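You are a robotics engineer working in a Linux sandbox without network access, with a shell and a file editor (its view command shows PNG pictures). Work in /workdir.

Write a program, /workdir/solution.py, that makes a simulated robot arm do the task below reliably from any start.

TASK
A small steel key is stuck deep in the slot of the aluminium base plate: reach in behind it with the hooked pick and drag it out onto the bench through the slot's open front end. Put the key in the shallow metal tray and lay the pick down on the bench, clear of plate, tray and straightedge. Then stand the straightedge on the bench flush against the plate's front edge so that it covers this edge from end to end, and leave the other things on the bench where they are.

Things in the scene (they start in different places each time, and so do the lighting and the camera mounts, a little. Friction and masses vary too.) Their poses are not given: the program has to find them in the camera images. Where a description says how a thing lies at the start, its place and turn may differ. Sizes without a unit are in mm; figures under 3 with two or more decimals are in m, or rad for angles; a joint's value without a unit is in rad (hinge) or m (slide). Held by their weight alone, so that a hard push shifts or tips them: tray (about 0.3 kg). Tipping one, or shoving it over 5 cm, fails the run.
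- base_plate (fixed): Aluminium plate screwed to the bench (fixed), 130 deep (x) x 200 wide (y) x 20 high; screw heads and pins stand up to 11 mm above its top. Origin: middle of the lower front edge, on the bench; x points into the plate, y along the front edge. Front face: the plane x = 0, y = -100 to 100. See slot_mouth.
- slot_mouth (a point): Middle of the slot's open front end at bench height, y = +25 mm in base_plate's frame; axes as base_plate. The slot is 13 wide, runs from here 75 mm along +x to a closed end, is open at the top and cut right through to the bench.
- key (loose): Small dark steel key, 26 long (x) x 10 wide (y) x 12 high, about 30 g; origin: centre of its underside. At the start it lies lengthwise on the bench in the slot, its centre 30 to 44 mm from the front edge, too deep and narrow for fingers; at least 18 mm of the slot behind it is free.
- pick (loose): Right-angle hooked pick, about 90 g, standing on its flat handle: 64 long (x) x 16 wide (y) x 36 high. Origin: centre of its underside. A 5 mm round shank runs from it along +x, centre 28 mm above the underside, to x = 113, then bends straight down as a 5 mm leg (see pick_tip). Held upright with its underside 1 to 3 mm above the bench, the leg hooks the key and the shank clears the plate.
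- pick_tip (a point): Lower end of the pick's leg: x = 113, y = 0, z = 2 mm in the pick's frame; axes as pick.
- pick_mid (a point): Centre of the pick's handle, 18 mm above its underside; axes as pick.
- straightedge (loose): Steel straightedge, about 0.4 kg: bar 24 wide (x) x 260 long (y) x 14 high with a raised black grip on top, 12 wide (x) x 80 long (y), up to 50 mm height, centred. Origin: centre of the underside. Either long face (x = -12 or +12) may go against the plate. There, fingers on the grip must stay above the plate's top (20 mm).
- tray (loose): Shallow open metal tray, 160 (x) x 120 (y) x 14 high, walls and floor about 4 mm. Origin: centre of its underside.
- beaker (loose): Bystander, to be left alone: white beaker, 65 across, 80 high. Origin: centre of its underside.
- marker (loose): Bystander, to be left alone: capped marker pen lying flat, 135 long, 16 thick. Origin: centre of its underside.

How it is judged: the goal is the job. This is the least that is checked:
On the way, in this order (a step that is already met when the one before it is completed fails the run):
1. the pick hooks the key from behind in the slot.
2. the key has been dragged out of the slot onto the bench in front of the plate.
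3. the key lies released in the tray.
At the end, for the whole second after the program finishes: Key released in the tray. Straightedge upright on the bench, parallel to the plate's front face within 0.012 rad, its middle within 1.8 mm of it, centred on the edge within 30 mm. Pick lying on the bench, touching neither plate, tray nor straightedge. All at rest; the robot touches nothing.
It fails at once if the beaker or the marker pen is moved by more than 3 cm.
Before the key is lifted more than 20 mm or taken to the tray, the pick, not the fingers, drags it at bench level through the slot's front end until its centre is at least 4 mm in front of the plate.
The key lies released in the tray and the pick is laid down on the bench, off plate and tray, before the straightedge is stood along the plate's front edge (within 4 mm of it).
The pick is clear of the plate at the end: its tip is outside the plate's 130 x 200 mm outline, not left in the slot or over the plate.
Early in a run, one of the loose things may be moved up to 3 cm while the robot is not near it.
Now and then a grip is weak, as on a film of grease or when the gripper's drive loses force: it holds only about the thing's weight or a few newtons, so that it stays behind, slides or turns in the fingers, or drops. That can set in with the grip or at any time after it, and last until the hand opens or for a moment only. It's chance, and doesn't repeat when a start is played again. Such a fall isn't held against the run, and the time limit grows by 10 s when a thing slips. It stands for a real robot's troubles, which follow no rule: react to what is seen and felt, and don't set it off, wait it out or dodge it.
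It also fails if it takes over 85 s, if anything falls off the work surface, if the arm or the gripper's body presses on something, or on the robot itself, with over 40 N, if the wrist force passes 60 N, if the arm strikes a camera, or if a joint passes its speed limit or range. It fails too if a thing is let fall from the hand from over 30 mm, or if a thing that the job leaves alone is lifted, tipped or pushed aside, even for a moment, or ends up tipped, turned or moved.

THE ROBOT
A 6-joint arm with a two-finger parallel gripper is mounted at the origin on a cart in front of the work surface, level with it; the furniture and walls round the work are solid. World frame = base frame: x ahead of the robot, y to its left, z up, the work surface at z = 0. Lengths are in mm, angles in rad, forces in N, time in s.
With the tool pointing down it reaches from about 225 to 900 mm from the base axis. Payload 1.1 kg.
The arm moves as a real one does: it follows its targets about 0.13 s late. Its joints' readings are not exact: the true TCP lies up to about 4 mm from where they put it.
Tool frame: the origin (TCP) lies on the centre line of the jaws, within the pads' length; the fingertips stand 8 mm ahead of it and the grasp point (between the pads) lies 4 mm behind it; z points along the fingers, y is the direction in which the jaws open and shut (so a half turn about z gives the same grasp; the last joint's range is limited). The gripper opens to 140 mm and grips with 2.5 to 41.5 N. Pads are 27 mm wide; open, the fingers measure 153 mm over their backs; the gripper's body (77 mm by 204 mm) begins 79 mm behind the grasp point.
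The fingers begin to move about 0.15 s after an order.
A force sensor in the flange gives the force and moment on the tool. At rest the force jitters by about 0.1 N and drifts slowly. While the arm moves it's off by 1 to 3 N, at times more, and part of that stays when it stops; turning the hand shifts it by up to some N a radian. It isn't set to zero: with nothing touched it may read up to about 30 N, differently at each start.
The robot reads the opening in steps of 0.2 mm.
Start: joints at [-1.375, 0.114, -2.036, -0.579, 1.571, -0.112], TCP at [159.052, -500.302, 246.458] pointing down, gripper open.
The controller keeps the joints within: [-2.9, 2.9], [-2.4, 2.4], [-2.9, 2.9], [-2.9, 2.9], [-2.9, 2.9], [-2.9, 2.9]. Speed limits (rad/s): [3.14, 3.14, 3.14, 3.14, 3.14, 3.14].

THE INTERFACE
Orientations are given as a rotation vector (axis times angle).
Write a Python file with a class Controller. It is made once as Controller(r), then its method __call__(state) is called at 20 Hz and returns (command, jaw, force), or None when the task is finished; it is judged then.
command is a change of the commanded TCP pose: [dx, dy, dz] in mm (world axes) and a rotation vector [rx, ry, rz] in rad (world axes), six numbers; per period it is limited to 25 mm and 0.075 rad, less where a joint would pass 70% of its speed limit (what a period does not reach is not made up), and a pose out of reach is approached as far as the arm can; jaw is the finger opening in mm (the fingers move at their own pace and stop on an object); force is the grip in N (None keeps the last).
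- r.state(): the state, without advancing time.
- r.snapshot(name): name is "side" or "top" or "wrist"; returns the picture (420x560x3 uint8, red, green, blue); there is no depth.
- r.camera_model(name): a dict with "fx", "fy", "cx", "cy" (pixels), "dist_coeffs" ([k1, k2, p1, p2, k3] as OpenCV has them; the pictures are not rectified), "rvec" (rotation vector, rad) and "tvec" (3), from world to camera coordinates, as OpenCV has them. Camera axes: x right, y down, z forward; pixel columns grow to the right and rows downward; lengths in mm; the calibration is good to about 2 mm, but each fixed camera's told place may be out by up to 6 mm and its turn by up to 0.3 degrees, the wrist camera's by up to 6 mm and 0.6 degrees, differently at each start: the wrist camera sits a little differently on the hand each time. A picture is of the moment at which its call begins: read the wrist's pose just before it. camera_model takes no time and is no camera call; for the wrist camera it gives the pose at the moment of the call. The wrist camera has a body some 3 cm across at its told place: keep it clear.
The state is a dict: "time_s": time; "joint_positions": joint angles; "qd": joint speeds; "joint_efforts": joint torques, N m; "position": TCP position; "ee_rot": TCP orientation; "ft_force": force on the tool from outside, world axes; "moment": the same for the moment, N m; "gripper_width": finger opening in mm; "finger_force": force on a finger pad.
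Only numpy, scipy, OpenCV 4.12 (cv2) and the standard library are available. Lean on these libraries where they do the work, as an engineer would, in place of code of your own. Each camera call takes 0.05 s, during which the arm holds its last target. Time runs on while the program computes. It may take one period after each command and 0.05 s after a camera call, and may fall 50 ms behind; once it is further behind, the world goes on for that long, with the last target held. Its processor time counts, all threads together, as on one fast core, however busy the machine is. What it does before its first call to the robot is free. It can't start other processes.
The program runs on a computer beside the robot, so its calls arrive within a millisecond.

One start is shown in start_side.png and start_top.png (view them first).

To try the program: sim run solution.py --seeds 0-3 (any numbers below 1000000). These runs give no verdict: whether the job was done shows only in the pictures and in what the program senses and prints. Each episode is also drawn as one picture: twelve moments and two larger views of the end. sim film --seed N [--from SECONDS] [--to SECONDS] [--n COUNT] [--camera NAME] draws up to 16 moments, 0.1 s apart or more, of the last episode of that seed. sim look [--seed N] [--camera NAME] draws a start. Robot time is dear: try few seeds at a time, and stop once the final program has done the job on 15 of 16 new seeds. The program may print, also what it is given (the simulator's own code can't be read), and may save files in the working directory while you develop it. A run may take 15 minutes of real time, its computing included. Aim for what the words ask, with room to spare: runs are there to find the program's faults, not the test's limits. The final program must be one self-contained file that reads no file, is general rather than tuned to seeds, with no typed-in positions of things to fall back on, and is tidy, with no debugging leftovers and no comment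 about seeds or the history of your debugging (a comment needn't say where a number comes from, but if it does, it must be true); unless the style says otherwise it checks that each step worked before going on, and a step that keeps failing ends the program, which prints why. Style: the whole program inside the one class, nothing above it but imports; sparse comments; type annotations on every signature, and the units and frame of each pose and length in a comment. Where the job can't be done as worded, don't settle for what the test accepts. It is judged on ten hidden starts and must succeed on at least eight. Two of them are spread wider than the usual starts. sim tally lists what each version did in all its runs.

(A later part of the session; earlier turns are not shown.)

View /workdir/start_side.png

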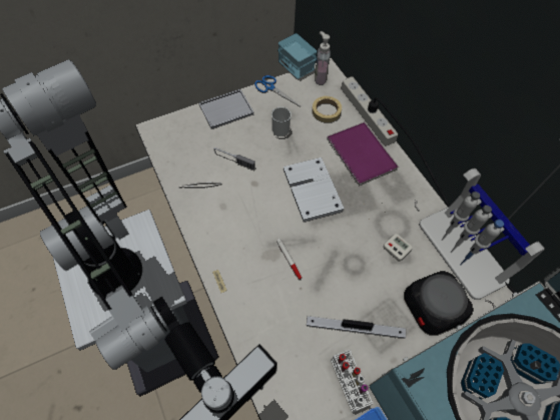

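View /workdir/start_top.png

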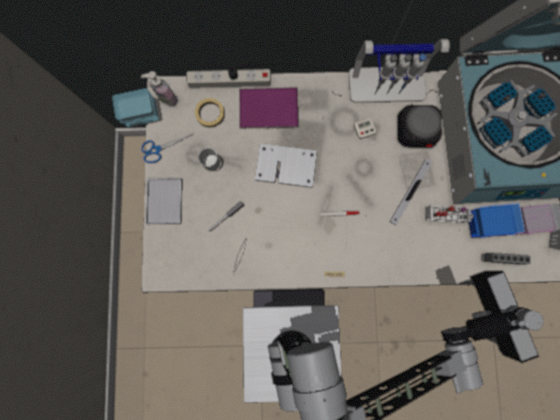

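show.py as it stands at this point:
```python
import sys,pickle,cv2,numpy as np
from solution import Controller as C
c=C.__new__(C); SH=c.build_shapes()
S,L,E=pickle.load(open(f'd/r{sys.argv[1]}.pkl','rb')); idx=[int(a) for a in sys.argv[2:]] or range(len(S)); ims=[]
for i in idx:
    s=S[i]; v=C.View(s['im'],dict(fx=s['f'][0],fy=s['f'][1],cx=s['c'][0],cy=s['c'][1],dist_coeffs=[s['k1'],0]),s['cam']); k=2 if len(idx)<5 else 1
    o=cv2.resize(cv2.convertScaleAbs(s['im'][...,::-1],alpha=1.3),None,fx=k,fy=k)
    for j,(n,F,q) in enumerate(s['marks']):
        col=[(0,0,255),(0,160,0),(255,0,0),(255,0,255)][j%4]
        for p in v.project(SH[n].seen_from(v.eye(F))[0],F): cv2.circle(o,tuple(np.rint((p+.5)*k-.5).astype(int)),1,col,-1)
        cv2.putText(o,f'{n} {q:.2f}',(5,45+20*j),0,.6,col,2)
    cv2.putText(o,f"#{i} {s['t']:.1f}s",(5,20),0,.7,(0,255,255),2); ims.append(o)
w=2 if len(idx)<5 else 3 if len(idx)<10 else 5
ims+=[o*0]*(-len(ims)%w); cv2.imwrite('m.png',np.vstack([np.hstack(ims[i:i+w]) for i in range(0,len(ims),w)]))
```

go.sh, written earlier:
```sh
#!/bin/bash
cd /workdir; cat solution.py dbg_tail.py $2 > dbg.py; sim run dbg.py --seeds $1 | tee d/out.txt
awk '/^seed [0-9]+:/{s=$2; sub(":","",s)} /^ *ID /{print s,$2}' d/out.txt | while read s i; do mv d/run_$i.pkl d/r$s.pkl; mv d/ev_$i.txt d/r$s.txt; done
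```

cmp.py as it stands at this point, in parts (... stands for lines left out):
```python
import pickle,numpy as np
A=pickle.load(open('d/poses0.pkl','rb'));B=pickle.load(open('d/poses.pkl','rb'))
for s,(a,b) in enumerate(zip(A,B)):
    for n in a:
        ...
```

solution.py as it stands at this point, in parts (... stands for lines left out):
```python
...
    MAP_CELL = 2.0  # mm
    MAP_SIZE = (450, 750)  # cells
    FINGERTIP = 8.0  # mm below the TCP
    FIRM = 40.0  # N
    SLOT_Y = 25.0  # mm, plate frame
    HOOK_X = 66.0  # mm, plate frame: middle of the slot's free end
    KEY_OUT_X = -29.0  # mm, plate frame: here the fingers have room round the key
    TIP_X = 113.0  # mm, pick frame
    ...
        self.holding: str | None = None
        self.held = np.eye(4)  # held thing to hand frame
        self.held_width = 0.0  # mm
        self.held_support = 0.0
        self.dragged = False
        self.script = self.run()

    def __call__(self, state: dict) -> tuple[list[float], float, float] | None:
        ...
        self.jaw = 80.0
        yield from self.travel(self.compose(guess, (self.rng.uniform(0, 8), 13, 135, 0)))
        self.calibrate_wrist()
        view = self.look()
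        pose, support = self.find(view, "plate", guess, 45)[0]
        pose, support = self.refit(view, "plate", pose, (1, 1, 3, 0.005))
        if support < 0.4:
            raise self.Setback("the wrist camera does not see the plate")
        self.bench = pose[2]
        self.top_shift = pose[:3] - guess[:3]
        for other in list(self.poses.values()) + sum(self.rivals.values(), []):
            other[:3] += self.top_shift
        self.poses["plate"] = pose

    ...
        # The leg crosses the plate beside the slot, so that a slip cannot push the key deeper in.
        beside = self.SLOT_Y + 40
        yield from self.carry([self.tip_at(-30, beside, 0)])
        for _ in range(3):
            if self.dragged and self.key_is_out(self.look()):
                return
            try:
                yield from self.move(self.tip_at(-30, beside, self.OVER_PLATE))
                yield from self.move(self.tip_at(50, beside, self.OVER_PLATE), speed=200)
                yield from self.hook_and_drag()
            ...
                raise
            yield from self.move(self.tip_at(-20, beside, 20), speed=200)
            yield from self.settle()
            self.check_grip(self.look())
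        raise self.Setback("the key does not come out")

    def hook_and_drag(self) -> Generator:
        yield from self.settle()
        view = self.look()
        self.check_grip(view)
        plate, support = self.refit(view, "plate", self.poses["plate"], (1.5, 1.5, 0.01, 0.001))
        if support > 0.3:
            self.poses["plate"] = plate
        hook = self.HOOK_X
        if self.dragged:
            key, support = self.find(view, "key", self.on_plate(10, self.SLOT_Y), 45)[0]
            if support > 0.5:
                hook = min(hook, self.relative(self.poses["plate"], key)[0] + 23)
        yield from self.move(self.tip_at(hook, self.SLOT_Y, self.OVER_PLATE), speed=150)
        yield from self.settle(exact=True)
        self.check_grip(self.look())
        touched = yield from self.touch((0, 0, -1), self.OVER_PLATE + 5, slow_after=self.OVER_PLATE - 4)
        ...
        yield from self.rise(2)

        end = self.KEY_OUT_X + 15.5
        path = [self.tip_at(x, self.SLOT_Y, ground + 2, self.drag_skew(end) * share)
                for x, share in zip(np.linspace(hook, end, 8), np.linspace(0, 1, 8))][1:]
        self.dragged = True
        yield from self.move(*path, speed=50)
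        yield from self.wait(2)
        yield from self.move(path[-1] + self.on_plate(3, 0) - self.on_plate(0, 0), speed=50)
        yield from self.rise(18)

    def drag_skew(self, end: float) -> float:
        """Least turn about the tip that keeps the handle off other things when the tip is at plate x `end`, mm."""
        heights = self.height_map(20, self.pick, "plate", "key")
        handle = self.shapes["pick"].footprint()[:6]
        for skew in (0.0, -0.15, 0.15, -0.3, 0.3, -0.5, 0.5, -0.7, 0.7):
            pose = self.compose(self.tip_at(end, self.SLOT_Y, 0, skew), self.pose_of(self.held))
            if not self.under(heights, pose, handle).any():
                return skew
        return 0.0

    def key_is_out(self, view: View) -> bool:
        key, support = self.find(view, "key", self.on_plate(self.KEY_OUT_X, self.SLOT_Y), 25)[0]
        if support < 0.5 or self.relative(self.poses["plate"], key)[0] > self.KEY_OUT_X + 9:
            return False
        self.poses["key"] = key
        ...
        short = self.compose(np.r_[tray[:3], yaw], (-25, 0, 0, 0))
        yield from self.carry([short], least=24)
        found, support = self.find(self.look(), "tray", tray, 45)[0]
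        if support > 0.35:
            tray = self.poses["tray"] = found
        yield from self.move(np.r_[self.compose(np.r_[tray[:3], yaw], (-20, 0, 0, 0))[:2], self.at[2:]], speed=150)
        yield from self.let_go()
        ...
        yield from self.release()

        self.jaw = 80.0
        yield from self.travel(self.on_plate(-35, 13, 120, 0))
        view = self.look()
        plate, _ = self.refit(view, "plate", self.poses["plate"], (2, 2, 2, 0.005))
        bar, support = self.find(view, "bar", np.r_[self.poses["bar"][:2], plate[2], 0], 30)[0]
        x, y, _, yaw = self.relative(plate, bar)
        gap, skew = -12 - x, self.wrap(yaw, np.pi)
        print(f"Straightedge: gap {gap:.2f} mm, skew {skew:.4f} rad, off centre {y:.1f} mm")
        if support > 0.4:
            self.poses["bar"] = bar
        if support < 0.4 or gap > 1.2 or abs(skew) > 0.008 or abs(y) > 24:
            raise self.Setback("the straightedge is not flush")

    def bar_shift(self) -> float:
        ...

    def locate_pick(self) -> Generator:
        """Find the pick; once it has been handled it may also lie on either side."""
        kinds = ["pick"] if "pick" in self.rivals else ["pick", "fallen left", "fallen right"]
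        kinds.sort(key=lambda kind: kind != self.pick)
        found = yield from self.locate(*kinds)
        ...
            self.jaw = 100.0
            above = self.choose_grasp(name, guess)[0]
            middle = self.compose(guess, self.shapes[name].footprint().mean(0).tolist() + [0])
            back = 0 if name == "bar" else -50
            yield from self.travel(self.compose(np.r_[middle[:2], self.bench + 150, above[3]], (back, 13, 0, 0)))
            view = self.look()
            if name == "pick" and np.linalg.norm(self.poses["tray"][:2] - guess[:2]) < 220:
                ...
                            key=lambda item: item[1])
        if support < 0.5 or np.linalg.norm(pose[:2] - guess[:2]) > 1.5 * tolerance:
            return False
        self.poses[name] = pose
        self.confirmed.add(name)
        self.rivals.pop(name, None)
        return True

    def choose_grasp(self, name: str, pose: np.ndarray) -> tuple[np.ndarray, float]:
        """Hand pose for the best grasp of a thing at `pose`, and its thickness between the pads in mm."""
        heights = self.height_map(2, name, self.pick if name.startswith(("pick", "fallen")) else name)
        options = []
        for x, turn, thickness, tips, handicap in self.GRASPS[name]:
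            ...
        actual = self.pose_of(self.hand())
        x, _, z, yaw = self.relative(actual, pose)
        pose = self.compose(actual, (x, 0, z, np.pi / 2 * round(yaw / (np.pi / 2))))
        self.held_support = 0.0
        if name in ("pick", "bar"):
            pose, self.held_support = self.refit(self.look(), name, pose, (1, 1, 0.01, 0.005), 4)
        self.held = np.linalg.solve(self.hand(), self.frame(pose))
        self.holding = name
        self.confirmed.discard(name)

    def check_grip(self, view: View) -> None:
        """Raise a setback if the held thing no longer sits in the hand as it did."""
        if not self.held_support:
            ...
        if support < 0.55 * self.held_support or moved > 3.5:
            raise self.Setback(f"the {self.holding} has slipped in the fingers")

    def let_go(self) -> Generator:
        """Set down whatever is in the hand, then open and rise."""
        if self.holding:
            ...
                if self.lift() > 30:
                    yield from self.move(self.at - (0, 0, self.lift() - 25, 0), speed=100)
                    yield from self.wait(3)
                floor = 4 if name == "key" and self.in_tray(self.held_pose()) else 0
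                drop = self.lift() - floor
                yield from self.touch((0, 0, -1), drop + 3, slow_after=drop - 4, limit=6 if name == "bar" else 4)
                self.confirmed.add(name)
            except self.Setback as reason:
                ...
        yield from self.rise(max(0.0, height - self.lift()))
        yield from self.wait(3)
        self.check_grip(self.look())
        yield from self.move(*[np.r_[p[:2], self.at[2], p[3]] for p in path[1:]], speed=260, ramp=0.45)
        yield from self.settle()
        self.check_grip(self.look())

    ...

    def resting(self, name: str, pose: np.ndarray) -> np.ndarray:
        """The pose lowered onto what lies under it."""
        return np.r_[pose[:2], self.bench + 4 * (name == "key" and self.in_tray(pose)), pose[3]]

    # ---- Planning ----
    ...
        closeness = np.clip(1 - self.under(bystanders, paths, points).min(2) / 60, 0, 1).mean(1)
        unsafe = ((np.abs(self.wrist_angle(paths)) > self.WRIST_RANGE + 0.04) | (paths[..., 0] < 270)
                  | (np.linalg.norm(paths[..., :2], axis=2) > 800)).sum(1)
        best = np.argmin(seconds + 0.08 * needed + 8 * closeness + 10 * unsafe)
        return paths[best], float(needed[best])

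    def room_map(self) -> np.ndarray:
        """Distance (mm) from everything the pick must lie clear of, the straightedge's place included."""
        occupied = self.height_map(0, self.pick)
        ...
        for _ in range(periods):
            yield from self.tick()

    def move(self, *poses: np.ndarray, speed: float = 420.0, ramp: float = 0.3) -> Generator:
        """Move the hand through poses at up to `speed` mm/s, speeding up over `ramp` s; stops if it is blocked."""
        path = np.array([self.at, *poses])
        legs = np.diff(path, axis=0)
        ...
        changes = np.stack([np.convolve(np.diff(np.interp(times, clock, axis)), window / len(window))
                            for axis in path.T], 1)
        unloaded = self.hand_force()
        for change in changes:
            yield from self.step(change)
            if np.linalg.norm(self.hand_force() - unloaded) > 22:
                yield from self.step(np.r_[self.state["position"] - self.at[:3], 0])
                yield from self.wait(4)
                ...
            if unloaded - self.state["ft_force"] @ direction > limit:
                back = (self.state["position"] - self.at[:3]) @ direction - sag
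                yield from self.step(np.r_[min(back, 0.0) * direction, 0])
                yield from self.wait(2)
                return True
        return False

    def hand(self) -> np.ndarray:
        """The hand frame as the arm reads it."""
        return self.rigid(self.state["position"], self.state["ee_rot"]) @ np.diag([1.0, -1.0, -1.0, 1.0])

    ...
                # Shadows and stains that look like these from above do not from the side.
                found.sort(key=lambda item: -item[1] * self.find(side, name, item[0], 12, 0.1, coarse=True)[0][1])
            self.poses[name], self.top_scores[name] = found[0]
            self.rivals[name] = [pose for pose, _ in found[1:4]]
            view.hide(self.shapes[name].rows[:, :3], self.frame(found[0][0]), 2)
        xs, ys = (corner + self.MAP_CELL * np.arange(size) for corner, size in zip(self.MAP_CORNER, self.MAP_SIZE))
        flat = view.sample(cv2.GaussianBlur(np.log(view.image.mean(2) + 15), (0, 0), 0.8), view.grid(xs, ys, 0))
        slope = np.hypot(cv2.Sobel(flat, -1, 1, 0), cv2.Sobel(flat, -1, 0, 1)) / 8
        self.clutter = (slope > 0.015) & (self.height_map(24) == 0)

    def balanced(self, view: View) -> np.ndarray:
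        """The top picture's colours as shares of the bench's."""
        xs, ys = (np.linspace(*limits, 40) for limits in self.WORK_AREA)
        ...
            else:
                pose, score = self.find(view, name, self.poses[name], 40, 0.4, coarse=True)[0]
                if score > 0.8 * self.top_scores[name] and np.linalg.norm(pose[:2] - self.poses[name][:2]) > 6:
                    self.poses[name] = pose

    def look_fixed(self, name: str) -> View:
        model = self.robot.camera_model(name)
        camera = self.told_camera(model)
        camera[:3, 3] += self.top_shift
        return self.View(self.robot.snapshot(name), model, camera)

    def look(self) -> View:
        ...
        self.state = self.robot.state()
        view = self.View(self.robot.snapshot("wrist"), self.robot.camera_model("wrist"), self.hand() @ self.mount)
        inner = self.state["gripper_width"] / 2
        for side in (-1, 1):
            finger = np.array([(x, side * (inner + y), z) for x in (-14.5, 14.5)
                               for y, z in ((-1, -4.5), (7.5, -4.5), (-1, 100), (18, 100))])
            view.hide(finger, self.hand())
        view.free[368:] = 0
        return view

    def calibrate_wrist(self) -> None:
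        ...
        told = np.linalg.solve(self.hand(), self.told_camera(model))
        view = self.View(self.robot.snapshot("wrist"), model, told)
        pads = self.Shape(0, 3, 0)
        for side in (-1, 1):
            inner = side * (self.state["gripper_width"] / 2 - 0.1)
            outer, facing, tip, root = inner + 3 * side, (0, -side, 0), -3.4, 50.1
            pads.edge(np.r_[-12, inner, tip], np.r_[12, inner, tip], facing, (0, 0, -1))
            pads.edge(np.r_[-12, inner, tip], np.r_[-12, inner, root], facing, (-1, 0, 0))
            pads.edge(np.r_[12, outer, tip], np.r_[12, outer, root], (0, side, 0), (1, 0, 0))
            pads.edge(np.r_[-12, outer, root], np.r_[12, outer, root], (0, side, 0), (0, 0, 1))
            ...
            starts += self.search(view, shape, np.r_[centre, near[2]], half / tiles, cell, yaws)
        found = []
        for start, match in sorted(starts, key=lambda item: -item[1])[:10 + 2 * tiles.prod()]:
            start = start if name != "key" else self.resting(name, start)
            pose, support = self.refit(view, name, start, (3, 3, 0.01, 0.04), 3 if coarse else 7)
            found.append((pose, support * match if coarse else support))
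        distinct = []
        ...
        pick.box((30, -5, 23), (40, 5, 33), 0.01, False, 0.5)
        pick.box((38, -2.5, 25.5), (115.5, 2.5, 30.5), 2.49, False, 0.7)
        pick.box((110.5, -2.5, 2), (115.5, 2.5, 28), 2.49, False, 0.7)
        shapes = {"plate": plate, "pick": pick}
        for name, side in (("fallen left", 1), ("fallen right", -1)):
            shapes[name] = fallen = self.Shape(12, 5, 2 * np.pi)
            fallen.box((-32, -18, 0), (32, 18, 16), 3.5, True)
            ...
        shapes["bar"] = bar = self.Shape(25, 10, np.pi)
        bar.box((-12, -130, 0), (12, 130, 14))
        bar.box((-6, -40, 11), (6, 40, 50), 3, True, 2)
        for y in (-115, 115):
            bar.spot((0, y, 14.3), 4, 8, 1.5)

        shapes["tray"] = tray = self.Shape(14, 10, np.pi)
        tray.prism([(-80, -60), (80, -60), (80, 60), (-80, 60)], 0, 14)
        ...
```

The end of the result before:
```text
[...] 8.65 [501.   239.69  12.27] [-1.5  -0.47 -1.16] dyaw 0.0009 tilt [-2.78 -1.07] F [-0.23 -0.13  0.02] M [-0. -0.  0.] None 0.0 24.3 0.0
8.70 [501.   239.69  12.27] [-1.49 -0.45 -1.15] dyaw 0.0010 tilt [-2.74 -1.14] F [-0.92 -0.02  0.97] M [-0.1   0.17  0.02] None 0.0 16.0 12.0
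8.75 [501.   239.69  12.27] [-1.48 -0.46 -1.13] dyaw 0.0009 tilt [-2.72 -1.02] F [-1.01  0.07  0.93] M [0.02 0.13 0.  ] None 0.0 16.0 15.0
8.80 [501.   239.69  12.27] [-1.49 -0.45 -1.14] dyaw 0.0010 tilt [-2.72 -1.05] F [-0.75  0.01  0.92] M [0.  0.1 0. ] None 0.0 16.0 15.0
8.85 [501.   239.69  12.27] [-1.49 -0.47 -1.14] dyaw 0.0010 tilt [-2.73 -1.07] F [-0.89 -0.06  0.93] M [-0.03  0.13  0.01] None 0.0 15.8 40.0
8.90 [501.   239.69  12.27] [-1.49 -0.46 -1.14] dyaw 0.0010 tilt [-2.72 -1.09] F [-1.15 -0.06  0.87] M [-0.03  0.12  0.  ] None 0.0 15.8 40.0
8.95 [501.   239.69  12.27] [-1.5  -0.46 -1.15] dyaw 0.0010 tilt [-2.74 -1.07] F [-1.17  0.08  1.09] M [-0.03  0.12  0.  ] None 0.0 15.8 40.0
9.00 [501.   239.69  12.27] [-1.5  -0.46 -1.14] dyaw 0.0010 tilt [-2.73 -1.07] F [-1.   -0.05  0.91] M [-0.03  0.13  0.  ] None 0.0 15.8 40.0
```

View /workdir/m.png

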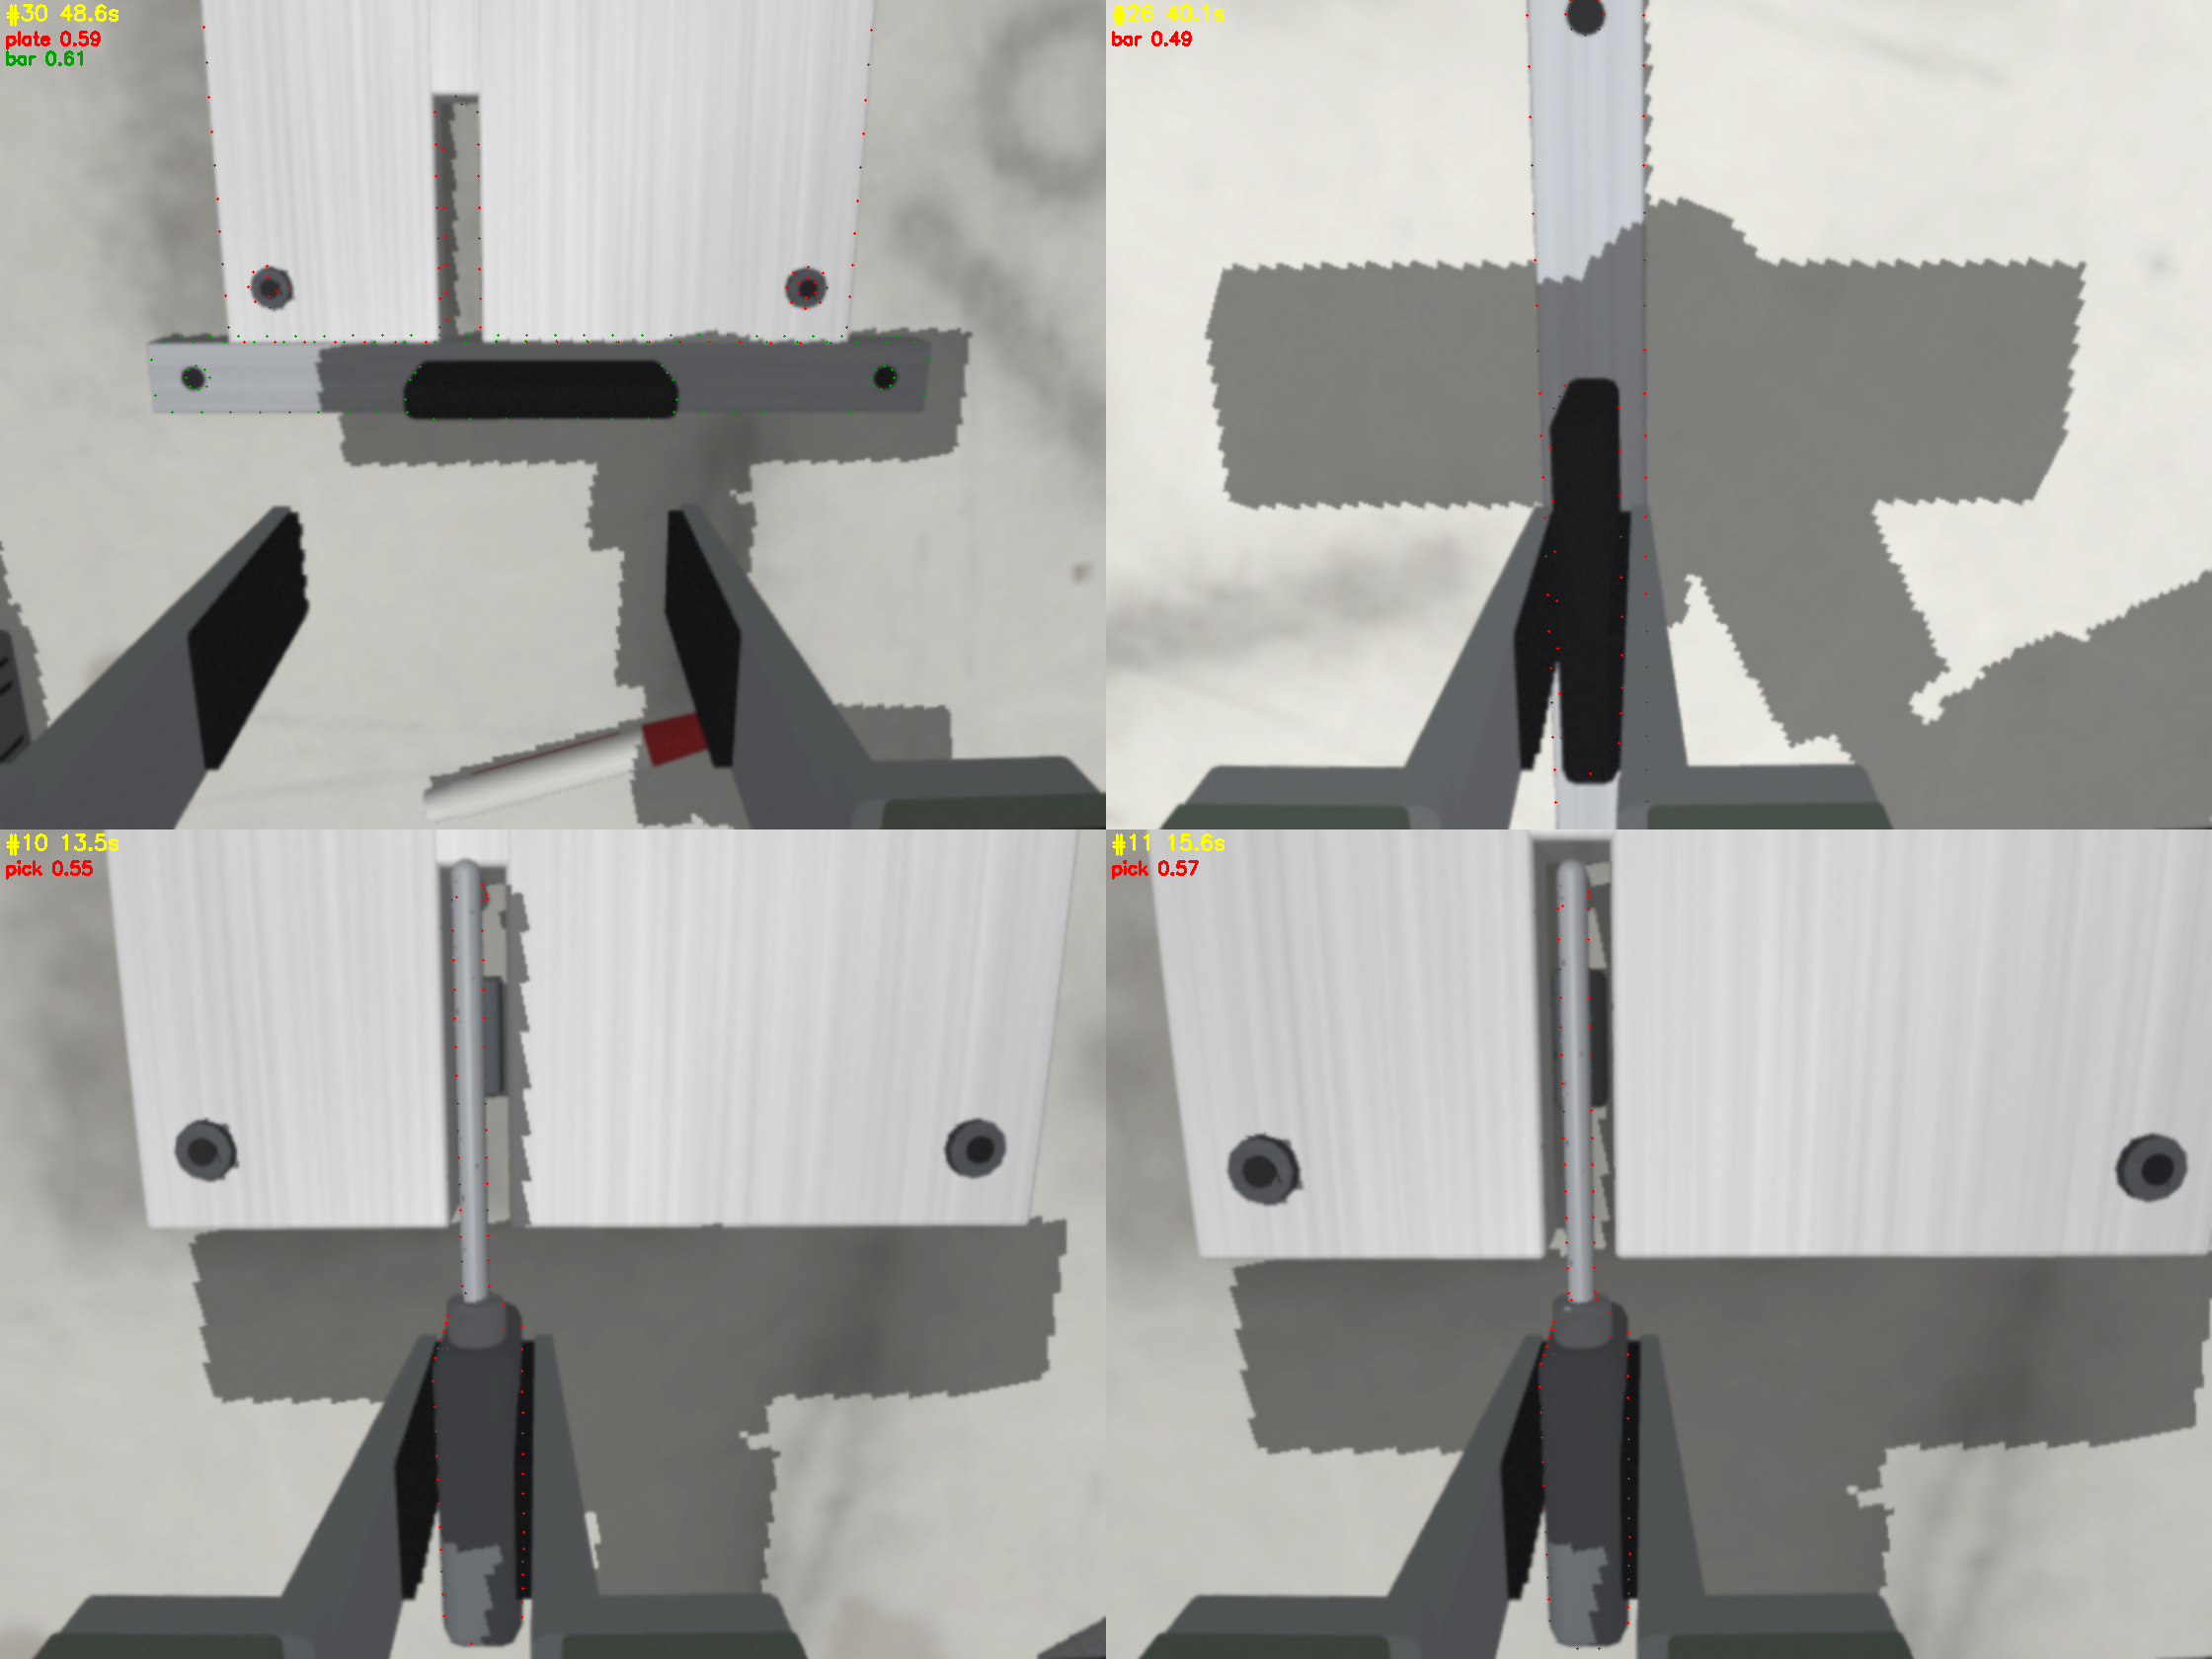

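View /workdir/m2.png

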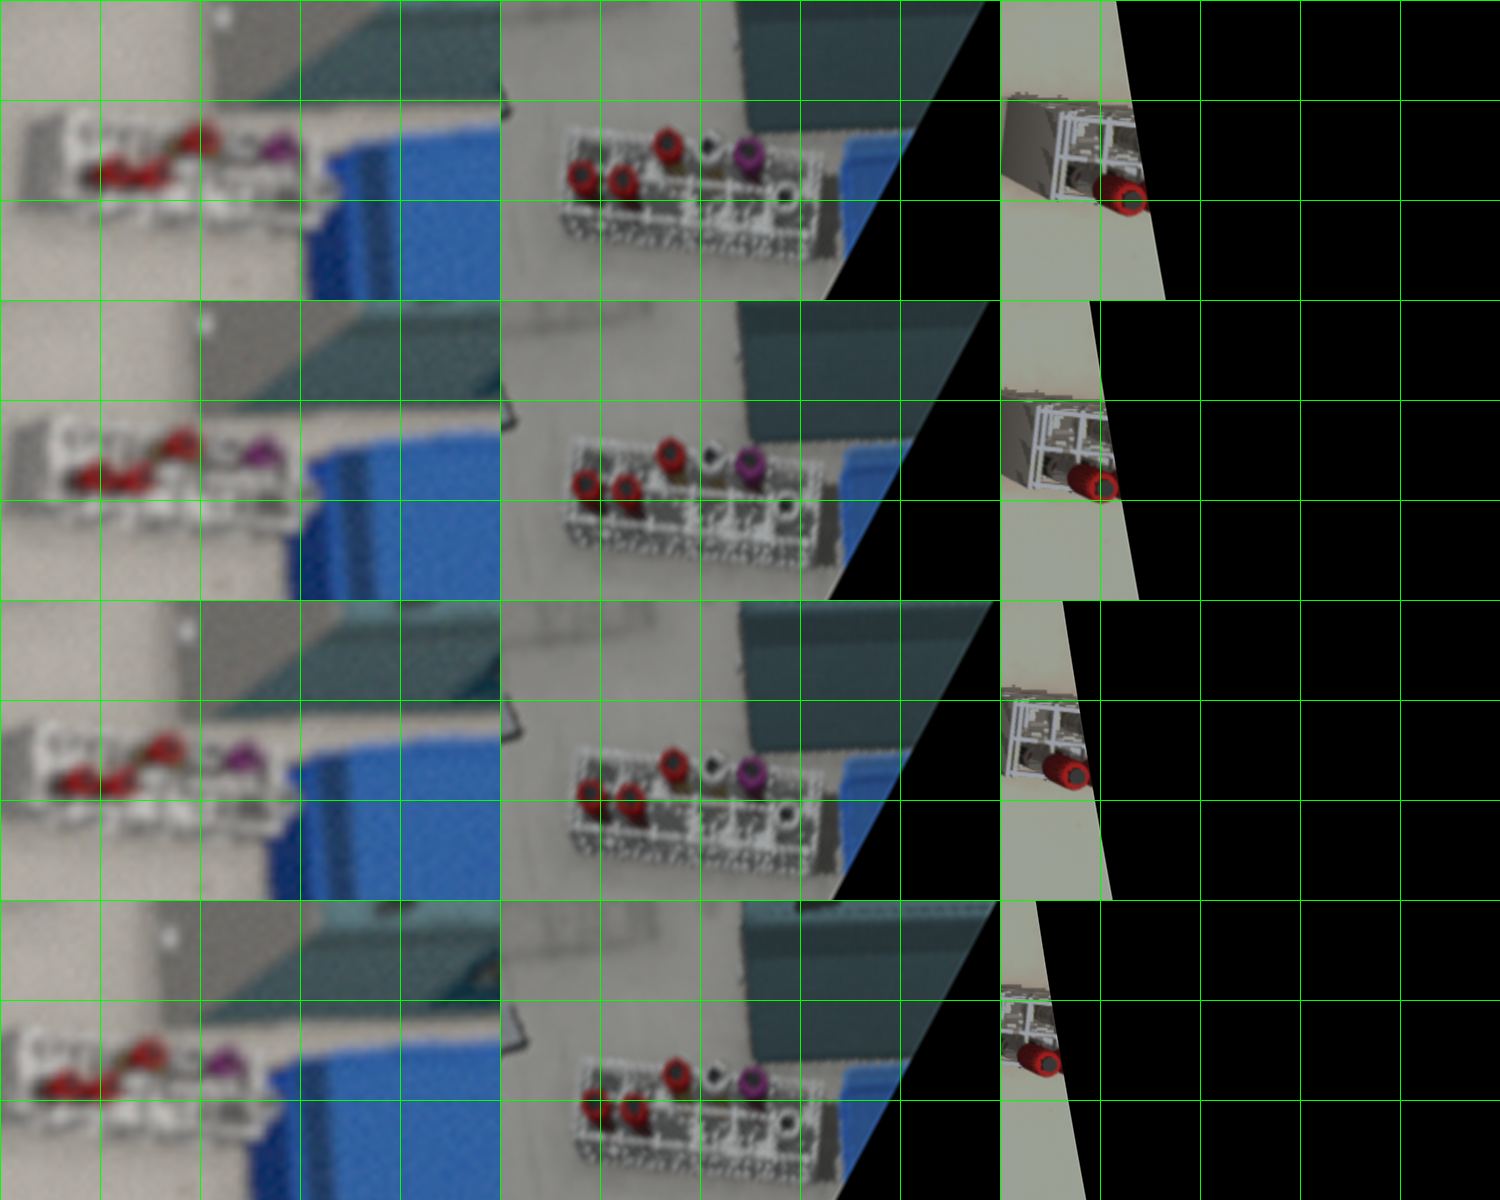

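```bash
cd /workdir; python3 - <<'E'
s=open('solution.py').read()
def rep(a,b,n=1):
    global s
    assert s.count(a)>=1,a
    s=s.replace(a,b)
def between(a,b,new):
    global s
    i=s.index(a); j=s.index(b,i); s=s[:i]+new+s[j:]

between('        for _ in range(3):\n            if self.dragged and','    def hook_and_drag','''        for _ in range(3):
            try:
                if self.dragged and self.key_is_out():
                    return
                yield from self.move(self.tip_at(-30, beside, self.OVER_PLATE))
                yield from self.move(self.tip_at(50, beside, self.OVER_PLATE), speed=150)
                yield from self.hook_and_drag()
            except self.Setback:
                yield from self.back_out()
                raise
            yield from self.move(self.tip_at(-20, beside, 18), speed=150)
            yield from self.settle()
            self.check_grip()
            if self.key_is_out():
                return
        raise self.Setback("the key does not come out")

    def back_out(self) -> Generator:
        """Bring a pick whose leg is above the plate to where it can be set down."""
        if self.holding and self.lift() > 5:
            x, y = self.relative(self.poses["plate"], self.compose(self.held_pose(), (self.TIP_X, 0, 0, 0)))[:2]
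            if x > -8:
                self.dragged = True
                yield from self.move(self.tip_at(-14, y, self.lift(), self.drag_skew(-14, y)), speed=80)

''')
rep('''        for _ in range(3):
            try:
                if self.dragged and self.key_is_out():
                    return
''','''        if self.dragged and self.key_is_out():
            return
        for _ in range(3):
            try:
''')
rep('''        view = self.look()
        self.check_grip(view)
        plate, support''','''        view = self.check_grip()
        plate, support''')
rep('self.check_grip(self.look())','self.check_grip()')
rep('''        path = [self.tip_at(x, self.SLOT_Y, ground + 2, self.drag_skew(end) * share)
                for x, share in zip(np.linspace(hook, end, 8), np.linspace(0, 1, 8))][1:]''','''        skew = self.drag_skew(end, self.SLOT_Y)
        path = [self.tip_at(hook + (end - hook) * share, self.SLOT_Y, ground + 2, skew * share)
                for share in np.arange(1, 8) / 7]''')
rep('''        yield from self.wait(2)
        yield from self.move(path[-1] + self.on_plate(3, 0) - self.on_plate(0, 0), speed=50)
        yield from self.rise(18)
''','''        yield from self.wait(2)
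        self.check_grip()
        yield from self.move(self.tip_at(end + 3, self.SLOT_Y, ground + 2, skew), speed=50)
        yield from self.rise(16)
        yield from self.wait(2)
        self.check_grip()
''')
rep('''def drag_skew(self, end: float) -> float:
        """Least turn about the tip that keeps the handle off other things when the tip is at plate x `end`, mm."""''','''def drag_skew(self, x: float, y: float) -> float:
        """Least turn about the tip that keeps the handle off other things, the tip at x, y (mm, plate frame)."""''')
rep('self.tip_at(end, self.SLOT_Y, 0, skew), self.pose_of','self.tip_at(x, y, 0, skew), self.pose_of')
rep('''def key_is_out(self, view: View) -> bool:
        key, support = self.find(view,''','''def key_is_out(self) -> bool:
        key, support = self.find(self.look(),''')
rep('> self.KEY_OUT_X + 9:','> self.KEY_OUT_X + 11:')
rep('''        bar, support = self.find(view, "bar", np.r_[self.poses["bar"][:2], plate[2], 0], 30)[0]
''','''        view.hide(self.shapes["plate"].rows[:, :3] * (1, 1, 0) + (0, 0, 20), self.frame(plate), 2)
        bar, support = self.find(view, "bar", np.r_[self.poses["bar"][:2], plate[2], 0], 30)[0]
''')
rep('self.on_plate(-35, 13, 120, 0)','self.on_plate(-10, 13, 135)')
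rep('''        if support < 0.4 or gap > 1.2 or abs(skew) > 0.008 or abs(y) > 24:
''','''        # Room to spare is demanded as long as there is time for another try.
        allowed = 0.65 if self.state["time_s"] < 68 else 1.0
        if support < 0.35 or gap > 1.8 * allowed or abs(skew) > 0.012 * allowed or abs(y) > 26:
''')
rep('''        if support > 0.4:
            self.poses["bar"] = bar''','''        if support > 0.35:
            self.poses["bar"] = bar''')
rep('''["pick"] if "pick" in self.rivals else ["pick", "fallen left", "fallen right"]''','''["pick", "fallen left", "fallen right"] if self.handled else ["pick"]''')
rep('''        self.dragged = False
''','''        self.handled = False  # whether anything has been grasped yet
        self.dragged = False  # whether the key may have been moved
''')
rep('''        self.holding = name
''','''        self.holding, self.handled = name, True
''')
rep('''            back = 0 if name == "bar" else -50
            yield from self.travel(self.compose(np.r_[middle[:2], self.bench + 150, above[3]], (back, 13, 0, 0)))''','''            offset = np.array([0 if name == "bar" else -50, 13, 0, 0]) + self.rng.uniform(-1, 1, 4) * (8, 15, 0, 0)
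            yield from self.travel(self.compose(np.r_[middle[:2], self.bench + 150, above[3]], offset))''')
rep('''        self.held_support = 0.0
        if name in ("pick", "bar"):
            pose, self.held_support = self.refit(self.look(), name, pose, (1, 1, 0.01, 0.005), 4)
        self.held = np.linalg.solve(self.hand(), self.frame(pose))
        self.holding, self.handled = name, True
        self.confirmed.discard(name)
''','''        view = self.look()
        if name != "key":
            pose, _ = self.refit(view, name, pose, (1, 1, 0.01, 0.005), 4)
        self.held = np.linalg.solve(self.hand(), self.frame(pose))
        self.holding, self.handled = name, True
        self.confirmed.discard(name)
        # The key is hidden by the fingers; only their opening tells of it.
        self.seat = None if name == "key" else self.seat_in_hand(view, np.zeros(5))
''')
between('    def check_grip(','    def let_go(','''    def seat_in_hand(self, view: View, start: np.ndarray) -> tuple[np.ndarray, np.ndarray, float]:
        """The held thing's shift (mm, hand frame), pitch and yaw; its visible points' pixels; the fit's support."""
        shape, hand = self.shapes[self.holding], self.hand()

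        def place(v: np.ndarray) -> np.ndarray:
            return hand @ self.rigid(v[:3], (0, v[3], v[4])) @ self.held

        values, support = self.fit(view, shape, place, start, (1.5, 0.3, 2.0, 0.015, 0.002), 8)
        points = shape.rows[:, :3]
        points = points[np.abs(points @ self.held[0, :3] + self.held[0, 3] - 30) < 80]
        return values, view.project(points, place(values)), support

    def has_slipped(self, view: View) -> bool:
        if self.seat is None:
            return False
        values, pixels, support = self.seat
        _, pixels_now, support_now = self.seat_in_hand(view, values)
        return support_now < 0.55 * support or np.linalg.norm(pixels_now - pixels, axis=1).max() > 8

    def check_grip(self) -> View:
        """A wrist picture; raises a setback if two in a row show that the held thing has moved in the hand."""
        view = self.look()
        if self.has_slipped(view) and self.has_slipped(self.look()):
            raise self.Setback(f"the {self.holding} has slipped in the fingers")
        return view

''')
rep('''        self.held_support = 0.0
''','''        self.seat: tuple | None = None  # how the held thing sat in the wrist picture when it was grasped
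''')
rep('''        yield from self.move(*[np.r_[p[:2], self.at[2], p[3]] for p in path[1:]], speed=260, ramp=0.45)
''','''        # Should it go missing, it lies somewhere along the way.
        self.rivals[self.holding] = [self.resting(self.holding, self.compose(hand, self.pose_of(self.held)))
                                     for hand in path[[20, 10, 0]]]
        yield from self.move(*[np.r_[p[:2], self.at[2], p[3]] for p in path[1:]], speed=self.CARRY_SPEED,
                             ramp=0.4, watch=self.seat is not None)
''')
rep('''    FIRM = 40.0  # N
''','''    FIRM = 40.0  # N
    CARRY_SPEED = 220.0  # mm/s
''')
rep('/ 260','/ self.CARRY_SPEED')
rep('''ramp: float = 0.3) -> Generator:
        """Move the hand through poses at up to `speed` mm/s, speeding up over `ramp` s; stops if it is blocked."""''','''ramp: float = 0.3, watch: bool = False) -> Generator:
        """Move through poses at up to `speed` mm/s, reached in `ramp` s; `watch` checks the grip on the way."""''')
rep('''        for change in changes:
            yield from self.step(change)
''','''        for count, change in enumerate(changes, 1):
            yield from self.step(change)
            if watch and count % 8 == 0:
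                self.check_grip()
''')
rep('''        return np.r_[pose[:2], self.bench + 4 * (name == "key" and self.in_tray(pose)), pose[3]]''','''        x, y = self.relative(self.poses["plate"], pose)[:2]
        on_plate = 0 < x < 130 and abs(y) < 100 and (abs(y - self.SLOT_Y) > 6.5 or x > 75)
        floor = 0 if name != "key" else 4 if self.in_tray(pose) else 20 if on_plate else 0
        return np.r_[pose[:2], self.bench + floor, pose[3]]''')
rep('''                floor = 4 if name == "key" and self.in_tray(self.held_pose()) else 0
                drop = self.lift() - floor
''','''                drop = self.lift() + self.bench - self.resting(name, self.held_pose())[2]
''')
rep('''            start = start if name != "key" else self.resting(name, start)
''','''            start = self.resting(name, start) if name == "key" else start
''')
rep('''        best = np.argmin(seconds + 0.08 * needed + 8 * closeness + 10 * unsafe)
''','''        over_things = (self.under(self.height_map(6, self.holding), paths, points) > 0).any(2).mean(1)
        near_clutter = np.clip(1 - self.under(self.distances(self.outlying_clutter()), paths, points) / 35, 0, 1)
        best = np.argmin(seconds + 0.08 * needed + 8 * closeness + 3 * over_things + 10 * unsafe
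                         + 0.3 * (near_clutter ** 2).sum((1, 2)))
''')
rep('''    def room_map(''','''    def outlying_clutter(self) -> np.ndarray:
        """Map of the clutter outside the hull of the known things, which may be tall."""
        outlying = self.clutter.astype(np.uint8)
        cv2.fillConvexPoly(outlying, cv2.convexHull(cv2.findNonZero(self.height_map(0))), 0)
        return outlying

    def room_map(''')
between('        xs, ys = (corner + self.MAP_CELL','    def balanced','''        self.clutter = self.edge_map(view) & (self.height_map(24) == 0)

    def map_pixels(self, view: View) -> np.ndarray:
        xs, ys = (corner + self.MAP_CELL * np.arange(size) for corner, size in zip(self.MAP_CORNER, self.MAP_SIZE))
        return view.grid(xs, ys, self.bench)

    def edge_map(self, view: View) -> np.ndarray:
        """Map of where a picture shows sharp edges."""
        flat = view.sample(cv2.GaussianBlur(np.log(view.image.mean(2) + 15), (0, 0), 0.8), self.map_pixels(view))
        return np.hypot(cv2.Sobel(flat, -1, 1, 0), cv2.Sobel(flat, -1, 0, 1)) / 8 > 0.015

''')
rep('''            self.rivals[name] = [pose for pose, _ in found[1:4]]
''','''            self.rivals[name] = [pose for pose, score in found[1:3]
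                                 if score > 0.2 * found[0][1] and abs(pose[1]) < 450 and pose[0] < 700]
''')
rep('''                    self.poses[name] = pose

    def look_fixed''','''                    self.poses[name] = pose
        # Edges that have gone were shadows, unless the arm now hides them.
        arm = [(x + dx, y + dy, z) for x, y, top in ((0, 0, 650), (*self.at[:2], 400))
               for dx in (-120, 120) for dy in (-120, 120) for z in (0, top)]
        view.hide(np.array(arm), np.eye(4))
        self.clutter &= (self.distances(self.edge_map(view)) < 10) | (view.sample(view.free, self.map_pixels(view)) < 1)

    def look_fixed''')
rep('''        view.free[368:] = 0
''','''        rail = np.array([(x, y, 96) for x in (-10, 18) for y in np.linspace(-80, 80, 9)])
        view.hide(rail, self.hand())
''')
rep('''        shapes = {"plate": plate, "pick": pick}
''','''        for y in (-1, 0):
            pick.edge(np.r_[113, y, 28], np.r_[113, y + 1, 28], (0, 0, 1), (1, 0, -1), 2.5, False, 1.5)
        shapes = {"plate": plate, "pick": pick}
''')
rep('''        for y in (-115, 115):
            bar.spot((0, y, 14.3), 4, 8, 1.5)
''','''        for side in (-1, 1):
            bar.spot((0, 115 * side, 14.3), 4, 8, 1.5)
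            for a, b in (((-4, 40, 14.3), (4, 40, 14.3)), ((6, -36, 14.3), (6, 36, 14.3))):
                out = (0, side, 0) if a[1] == b[1] else (side, 0, 0)
                bar.edge(np.multiply(a, (side, side, 1)), np.multiply(b, (side, side, 1)), out, (0, 0, -1), weight=2)
''')
open('solution.py','w').write(s)
s=open('dbg_tail.py').read()
s+='''    def has_slipped(s,v):
        r=super().has_slipped(v)
        if s.seat is not None: s.P('   seat',v.n,r,'px',float(np.linalg.norm(s.lastseat[1]-s.seat[1],axis=1).max()),'sup',s.lastseat[2]/s.seat[2])
        return r
    def seat_in_hand(s,v,st):
        s.lastseat=super().seat_in_hand(v,st); return s.lastseat
'''
open('dbg_tail.py','w').write(s)
E
python3 - <<'E'
import pickle,numpy as np
from solution import Controller as C
B=pickle.load(open('d/poses.pkl','rb'))
print([(s,round(float(C.wrap(C.wrist_angle(b['pick']))),2)) for s,b in enumerate(B) if abs(C.wrap(C.wrist_angle(b['pick'])))>2.45])
E
./go.sh 12; ./go.sh 77; grep -v "find [01] " d/r12.txt; python3 show.py 12
```

```text
[(7, -2.82), (12, -2.57), (16, -3.13), (22, 2.49), (26, -2.58), (27, -2.66), (29, 2.49), (32, -3.05), (34, -2.54), (39, -2.7), (49, 2.98), (54, -2.84), (59, -2.46), (79, -2.85), (82, 2.53), (87, -2.99), (88, 2.83), (92, -2.48)]
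seed 12: ran (54.34 s, 3.14 s of it while the program computed)
  peaks (forces smoothed over 0.04 s; joint_speed as a share of its limit): {'wrist_N': 14.52, 'joint_speed': 0.44}
  printed:
    Straightedge: gap 0.73 mm, skew 0.0009 rad, off centre 0.4 mm
    Done at 52.9 s
    ID 1786861
seed 12 drawn, picture: /workdir/pics/film_8_12.png
1 run
seed 77: ran (53.63 s, 3.38 s of it while the program computed)
  peaks (forces smoothed over 0.04 s; joint_speed as a share of its limit): {'wrist_N': 11.17, 'joint_speed': 0.49}
  printed:
    Straightedge: gap 0.66 mm, skew 0.0014 rad, off centre -1.3 mm
    Done at 52.1 s
    ID 1809268
seed 77 drawn, picture: /workdir/pics/film_9_77.png
1 run
  3.9 cal [-2.041, -0.534, -2.142, 0.001, 0.008, -0.004] 0.864
  3.9 cal [-2.042, -0.534, -2.142, 0.001, 0.008, -0.004] 0.863
  3.9 cal [-2.034, -0.521, -2.148, 0.0, 0.008, -0.004] 0.863
  3.9 cal [-2.04, -0.536, -2.143, 0.0, 0.008, -0.004] 0.864
  4.0 find 2 plate [554.355, -17.916, -0.001, -0.126] 0.644 / 0.334
  4.0 fit 2 plate [554.364, -17.953, -0.777, -0.126] 0.689
  7.1 find 3 tray [528.595, 471.287, -0.776, -0.091] 0.549 / 0.38
  7.1 find 3 pick [519.329, 341.432, -0.777, 3.026] 0.784 / 0.523
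  8.1 fit 4 pick [519.368, 340.957, -0.776, 3.024] 0.794
  8.1 find 4 pick [519.385, 340.954, -0.776, 3.025] 0.794 / 0
 10.0 touch None False moved 2.969 lift  z 11.671
 10.6 fit 5 pick [518.152, 340.181, -0.776, 3.025] 0.638
 10.6 fit 5 pick [0.349, -0.042, 0.289, -0.005, 0.0] 0.67
 10.6 held pick [-13.115, 0.144, -12.399, 0.002] 15.826 39.982
 10.6 find 6 marker [270.952, -345.392, -0.777, -1.626] 0.437 / 0
 10.6 find 6 marker [447.551, -514.647, -0.777, 1.888] 0.301 / 0
 10.6 find 6 marker [694.35, -499.216, -0.777, -1.52] 0.358 / 0
 10.6 find 6 beaker [709.806, 283.223, -0.777, 0.0] 0.551 / 0
 10.6 find 6 bar [362.429, -210.466, -0.777, 1.216] 0.524 / 0
 10.6 plan pick [505.464, 342.597, 12.224, 3.024] [440.515, 169.944, 11.912, 1.161] [433.638, 62.655, 11.622, -0.128] 10.0
 11.2 fit 7 pick [0.308, -0.061, 0.314, -0.007, 0.0] 0.66
 11.2    seat 7 False px 0.283 sup 0.986
 11.7 fit 8 pick [0.287, -0.06, 0.345, -0.008, 0.0] 0.647
 11.7    seat 8 False px 0.38 sup 0.966
 12.1 fit 9 pick [0.237, -0.066, 0.451, -0.008, 0.0] 0.666
 12.1    seat 9 False px 0.67 sup 0.993
 12.6 fit 10 pick [0.291, -0.073, 0.344, -0.009, 0.0] 0.643
 12.6    seat 10 False px 0.489 sup 0.959
 13.0 fit 11 pick [0.527, -0.072, 0.435, -0.01, 0.001] 0.602
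 13.0    seat 11 False px 0.864 sup 0.898
 13.4 fit 12 pick [0.373, -0.062, 0.197, -0.009, 0.0] 0.656
 13.4    seat 12 False px 0.388 sup 0.979
 13.9 fit 13 pick [0.592, -0.054, 0.392, -0.008, 0.0] 0.629
 13.9    seat 13 False px 0.911 sup 0.938
 14.5 fit 14 pick [0.806, -0.003, -0.053, -0.007, 0.001] 0.599
 14.5    seat 14 False px 1.566 sup 0.895
 15.8 fit 15 pick [0.623, -0.045, 0.259, -0.007, 0.0] 0.642
 15.8    seat 15 False px 0.914 sup 0.957
 15.8 fit 15 plate [554.692, -18.65, -0.777, -0.125] 0.477
 16.8 fit 16 pick [0.507, -0.02, -0.325, -0.001, -0.0] 0.61
 16.8    seat 16 False px 1.359 sup 0.91
 18.9 touch pick True moved 25.39 lift 0.562 z 11.635
 18.9 fit 17 pick [0.383, 0.008, -0.157, -0.006, 0.0] 0.618
 18.9    seat 17 False px 0.824 sup 0.922
 20.9 fit 18 pick [0.498, 0.004, -0.158, -0.006, 0.0] 0.604
 20.9    seat 18 False px 1.066 sup 0.901
 21.6 fit 19 pick [0.718, -0.004, 0.259, -0.01, 0.001] 0.631
 21.6    seat 19 False px 1.368 sup 0.941
 22.4 fit 20 pick [0.568, -0.038, 0.284, -0.008, 0.0] 0.598
 22.4    seat 20 False px 0.77 sup 0.892
 22.5 find 21 key [529.705, 10.119, -0.777, -0.147] 0.735 / 0.234
 22.5 plan pick [443.852, 60.654, 29.622, -0.128] [443.852, 126.861, 29.622, -0.128] [443.852, 188.654, 29.622, -0.128] 23.97
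 22.9 fit 22 pick [0.275, -0.052, 0.368, -0.009, 0.0] 0.633
 22.9    seat 22 False px 0.574 sup 0.945
 23.4 fit 23 pick [0.285, -0.056, 0.427, -0.009, 0.0] 0.637
 23.4    seat 23 False px 0.592 sup 0.95
 23.8 fit 24 pick [0.291, -0.058, 0.412, -0.009, 0.0] 0.644
 23.8    seat 24 False px 0.552 sup 0.961
 24.3 fit 25 pick [0.605, -0.042, 0.377, -0.008, 0.001] 0.616
 24.3    seat 25 False px 0.987 sup 0.919
 26.2 touch pick True moved 24.019 lift -0.047 z 11.605
 27.5 fit 26 pick [429.828, 190.587, -0.777, -0.128] 0.761
 27.5 find 26 pick [429.77, 190.605, -0.777, -0.128] 0.761 / 0.505
 28.7 fit 27 key [528.365, 11.065, -0.777, -0.151] 0.964
 28.7 find 27 key [528.356, 11.075, -0.777, -0.176] 0.917 / 0.108
 30.4 touch None False moved 2.661 lift  z 9.372
 31.0 held key [0.946, -0.002, -10.256, 0.0] 9.65 40.0
 31.0 find 29 tray [528.021, 466.092, -0.776, -0.097] 0.386 / 0
 31.0 find 29 beaker [710.079, 283.061, -0.777, 0.0] 0.538 / 0
 31.0 plan key [528.365, 11.065, 9.723, -0.151] [576.954, 221.589, 4.293, 0.146] [503.698, 473.555, -0.776, -0.091] 26.467
 34.6 find 32 tray [527.066, 469.961, -0.776, -0.092] 0.528 / 0.363
 36.7 touch key True moved 22.491 lift 3.972 z 13.31
 38.0 fit 33 key [507.767, 472.584, 3.223, -0.092] 0.973
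 38.0 find 33 key [507.759, 472.577, 3.223, -0.075] 0.918 / 0.199
 38.0 find 34 marker [271.77, -341.121, -0.777, -1.53] 0.506 / 0
 38.0 find 34 marker [447.522, -514.46, -0.777, 1.891] 0.315 / 0
 38.0 find 34 marker [695.973, -503.744, -0.777, -1.512] 0.42 / 0
 38.0 find 34 beaker [709.755, 283.144, -0.777, 0.0] 0.556 / 0
 38.0 find 34 bar [362.352, -210.401, -0.777, 1.216] 0.521 / 0
 40.9 find 35 bar [362.491, -213.061, -0.776, 1.228] 0.722 / 0.559
 41.8 fit 36 bar [363.565, -213.104, -0.776, 1.224] 0.746
 41.8 find 36 bar [363.443, -213.058, -0.776, 1.224] 0.745 / 0
 43.7 touch None False moved 2.873 lift  z 32.799
 44.2 fit 37 bar [363.12, -212.433, -0.776, 1.228] 0.617
 44.2 fit 37 bar [0.049, -0.046, 0.482, -0.006, 0.0] 0.613
 44.2 held bar [-1.149, 0.208, -33.542, 1.575] 11.773 39.988
 44.2 plan bar [363.565, -213.104, 33.224, -0.347] [429.903, -61.503, 32.987, 0.825] [515.36, -12.537, 32.766, 1.442] 14.8
 44.8 fit 38 bar [0.056, -0.077, 0.602, -0.01, 0.0] 0.632
 44.8    seat 38 False px 0.492 sup 1.031
 45.2 fit 39 bar [0.056, -0.082, 0.364, -0.008, 0.0] 0.636
 45.2    seat 39 False px 0.335 sup 1.037
 45.7 fit 40 bar [0.025, -0.034, 0.202, -0.004, 0.0] 0.609
 45.7    seat 40 False px 0.47 sup 0.993
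 46.1 fit 41 bar [-0.033, -0.03, -0.077, -0.004, 0.0] 0.621
 46.1    seat 41 False px 0.845 sup 1.012
 46.6 fit 42 bar [-0.02, -0.04, -0.049, -0.003, 0.0] 0.609
 46.6    seat 42 False px 0.841 sup 0.992
 47.0 fit 43 bar [0.011, -0.059, 0.179, -0.004, 0.0] 0.614
 47.0    seat 43 False px 0.529 sup 1.0
 48.0 fit 44 bar [-0.035, -0.032, -0.01, -0.004, 0.0] 0.619
 48.0    seat 44 False px 0.817 sup 1.009
 49.3 touch bar True moved 11.673 lift 0.315 z 32.736
 50.3 touch bar True moved 3.668 lift 0.715 z 32.783
 52.9 fit 45 plate [554.173, -17.978, -1.32, -0.126] 0.657
 52.9 find 45 bar [541.6, -15.973, -1.32, -0.125] 0.588 / 0.399
```

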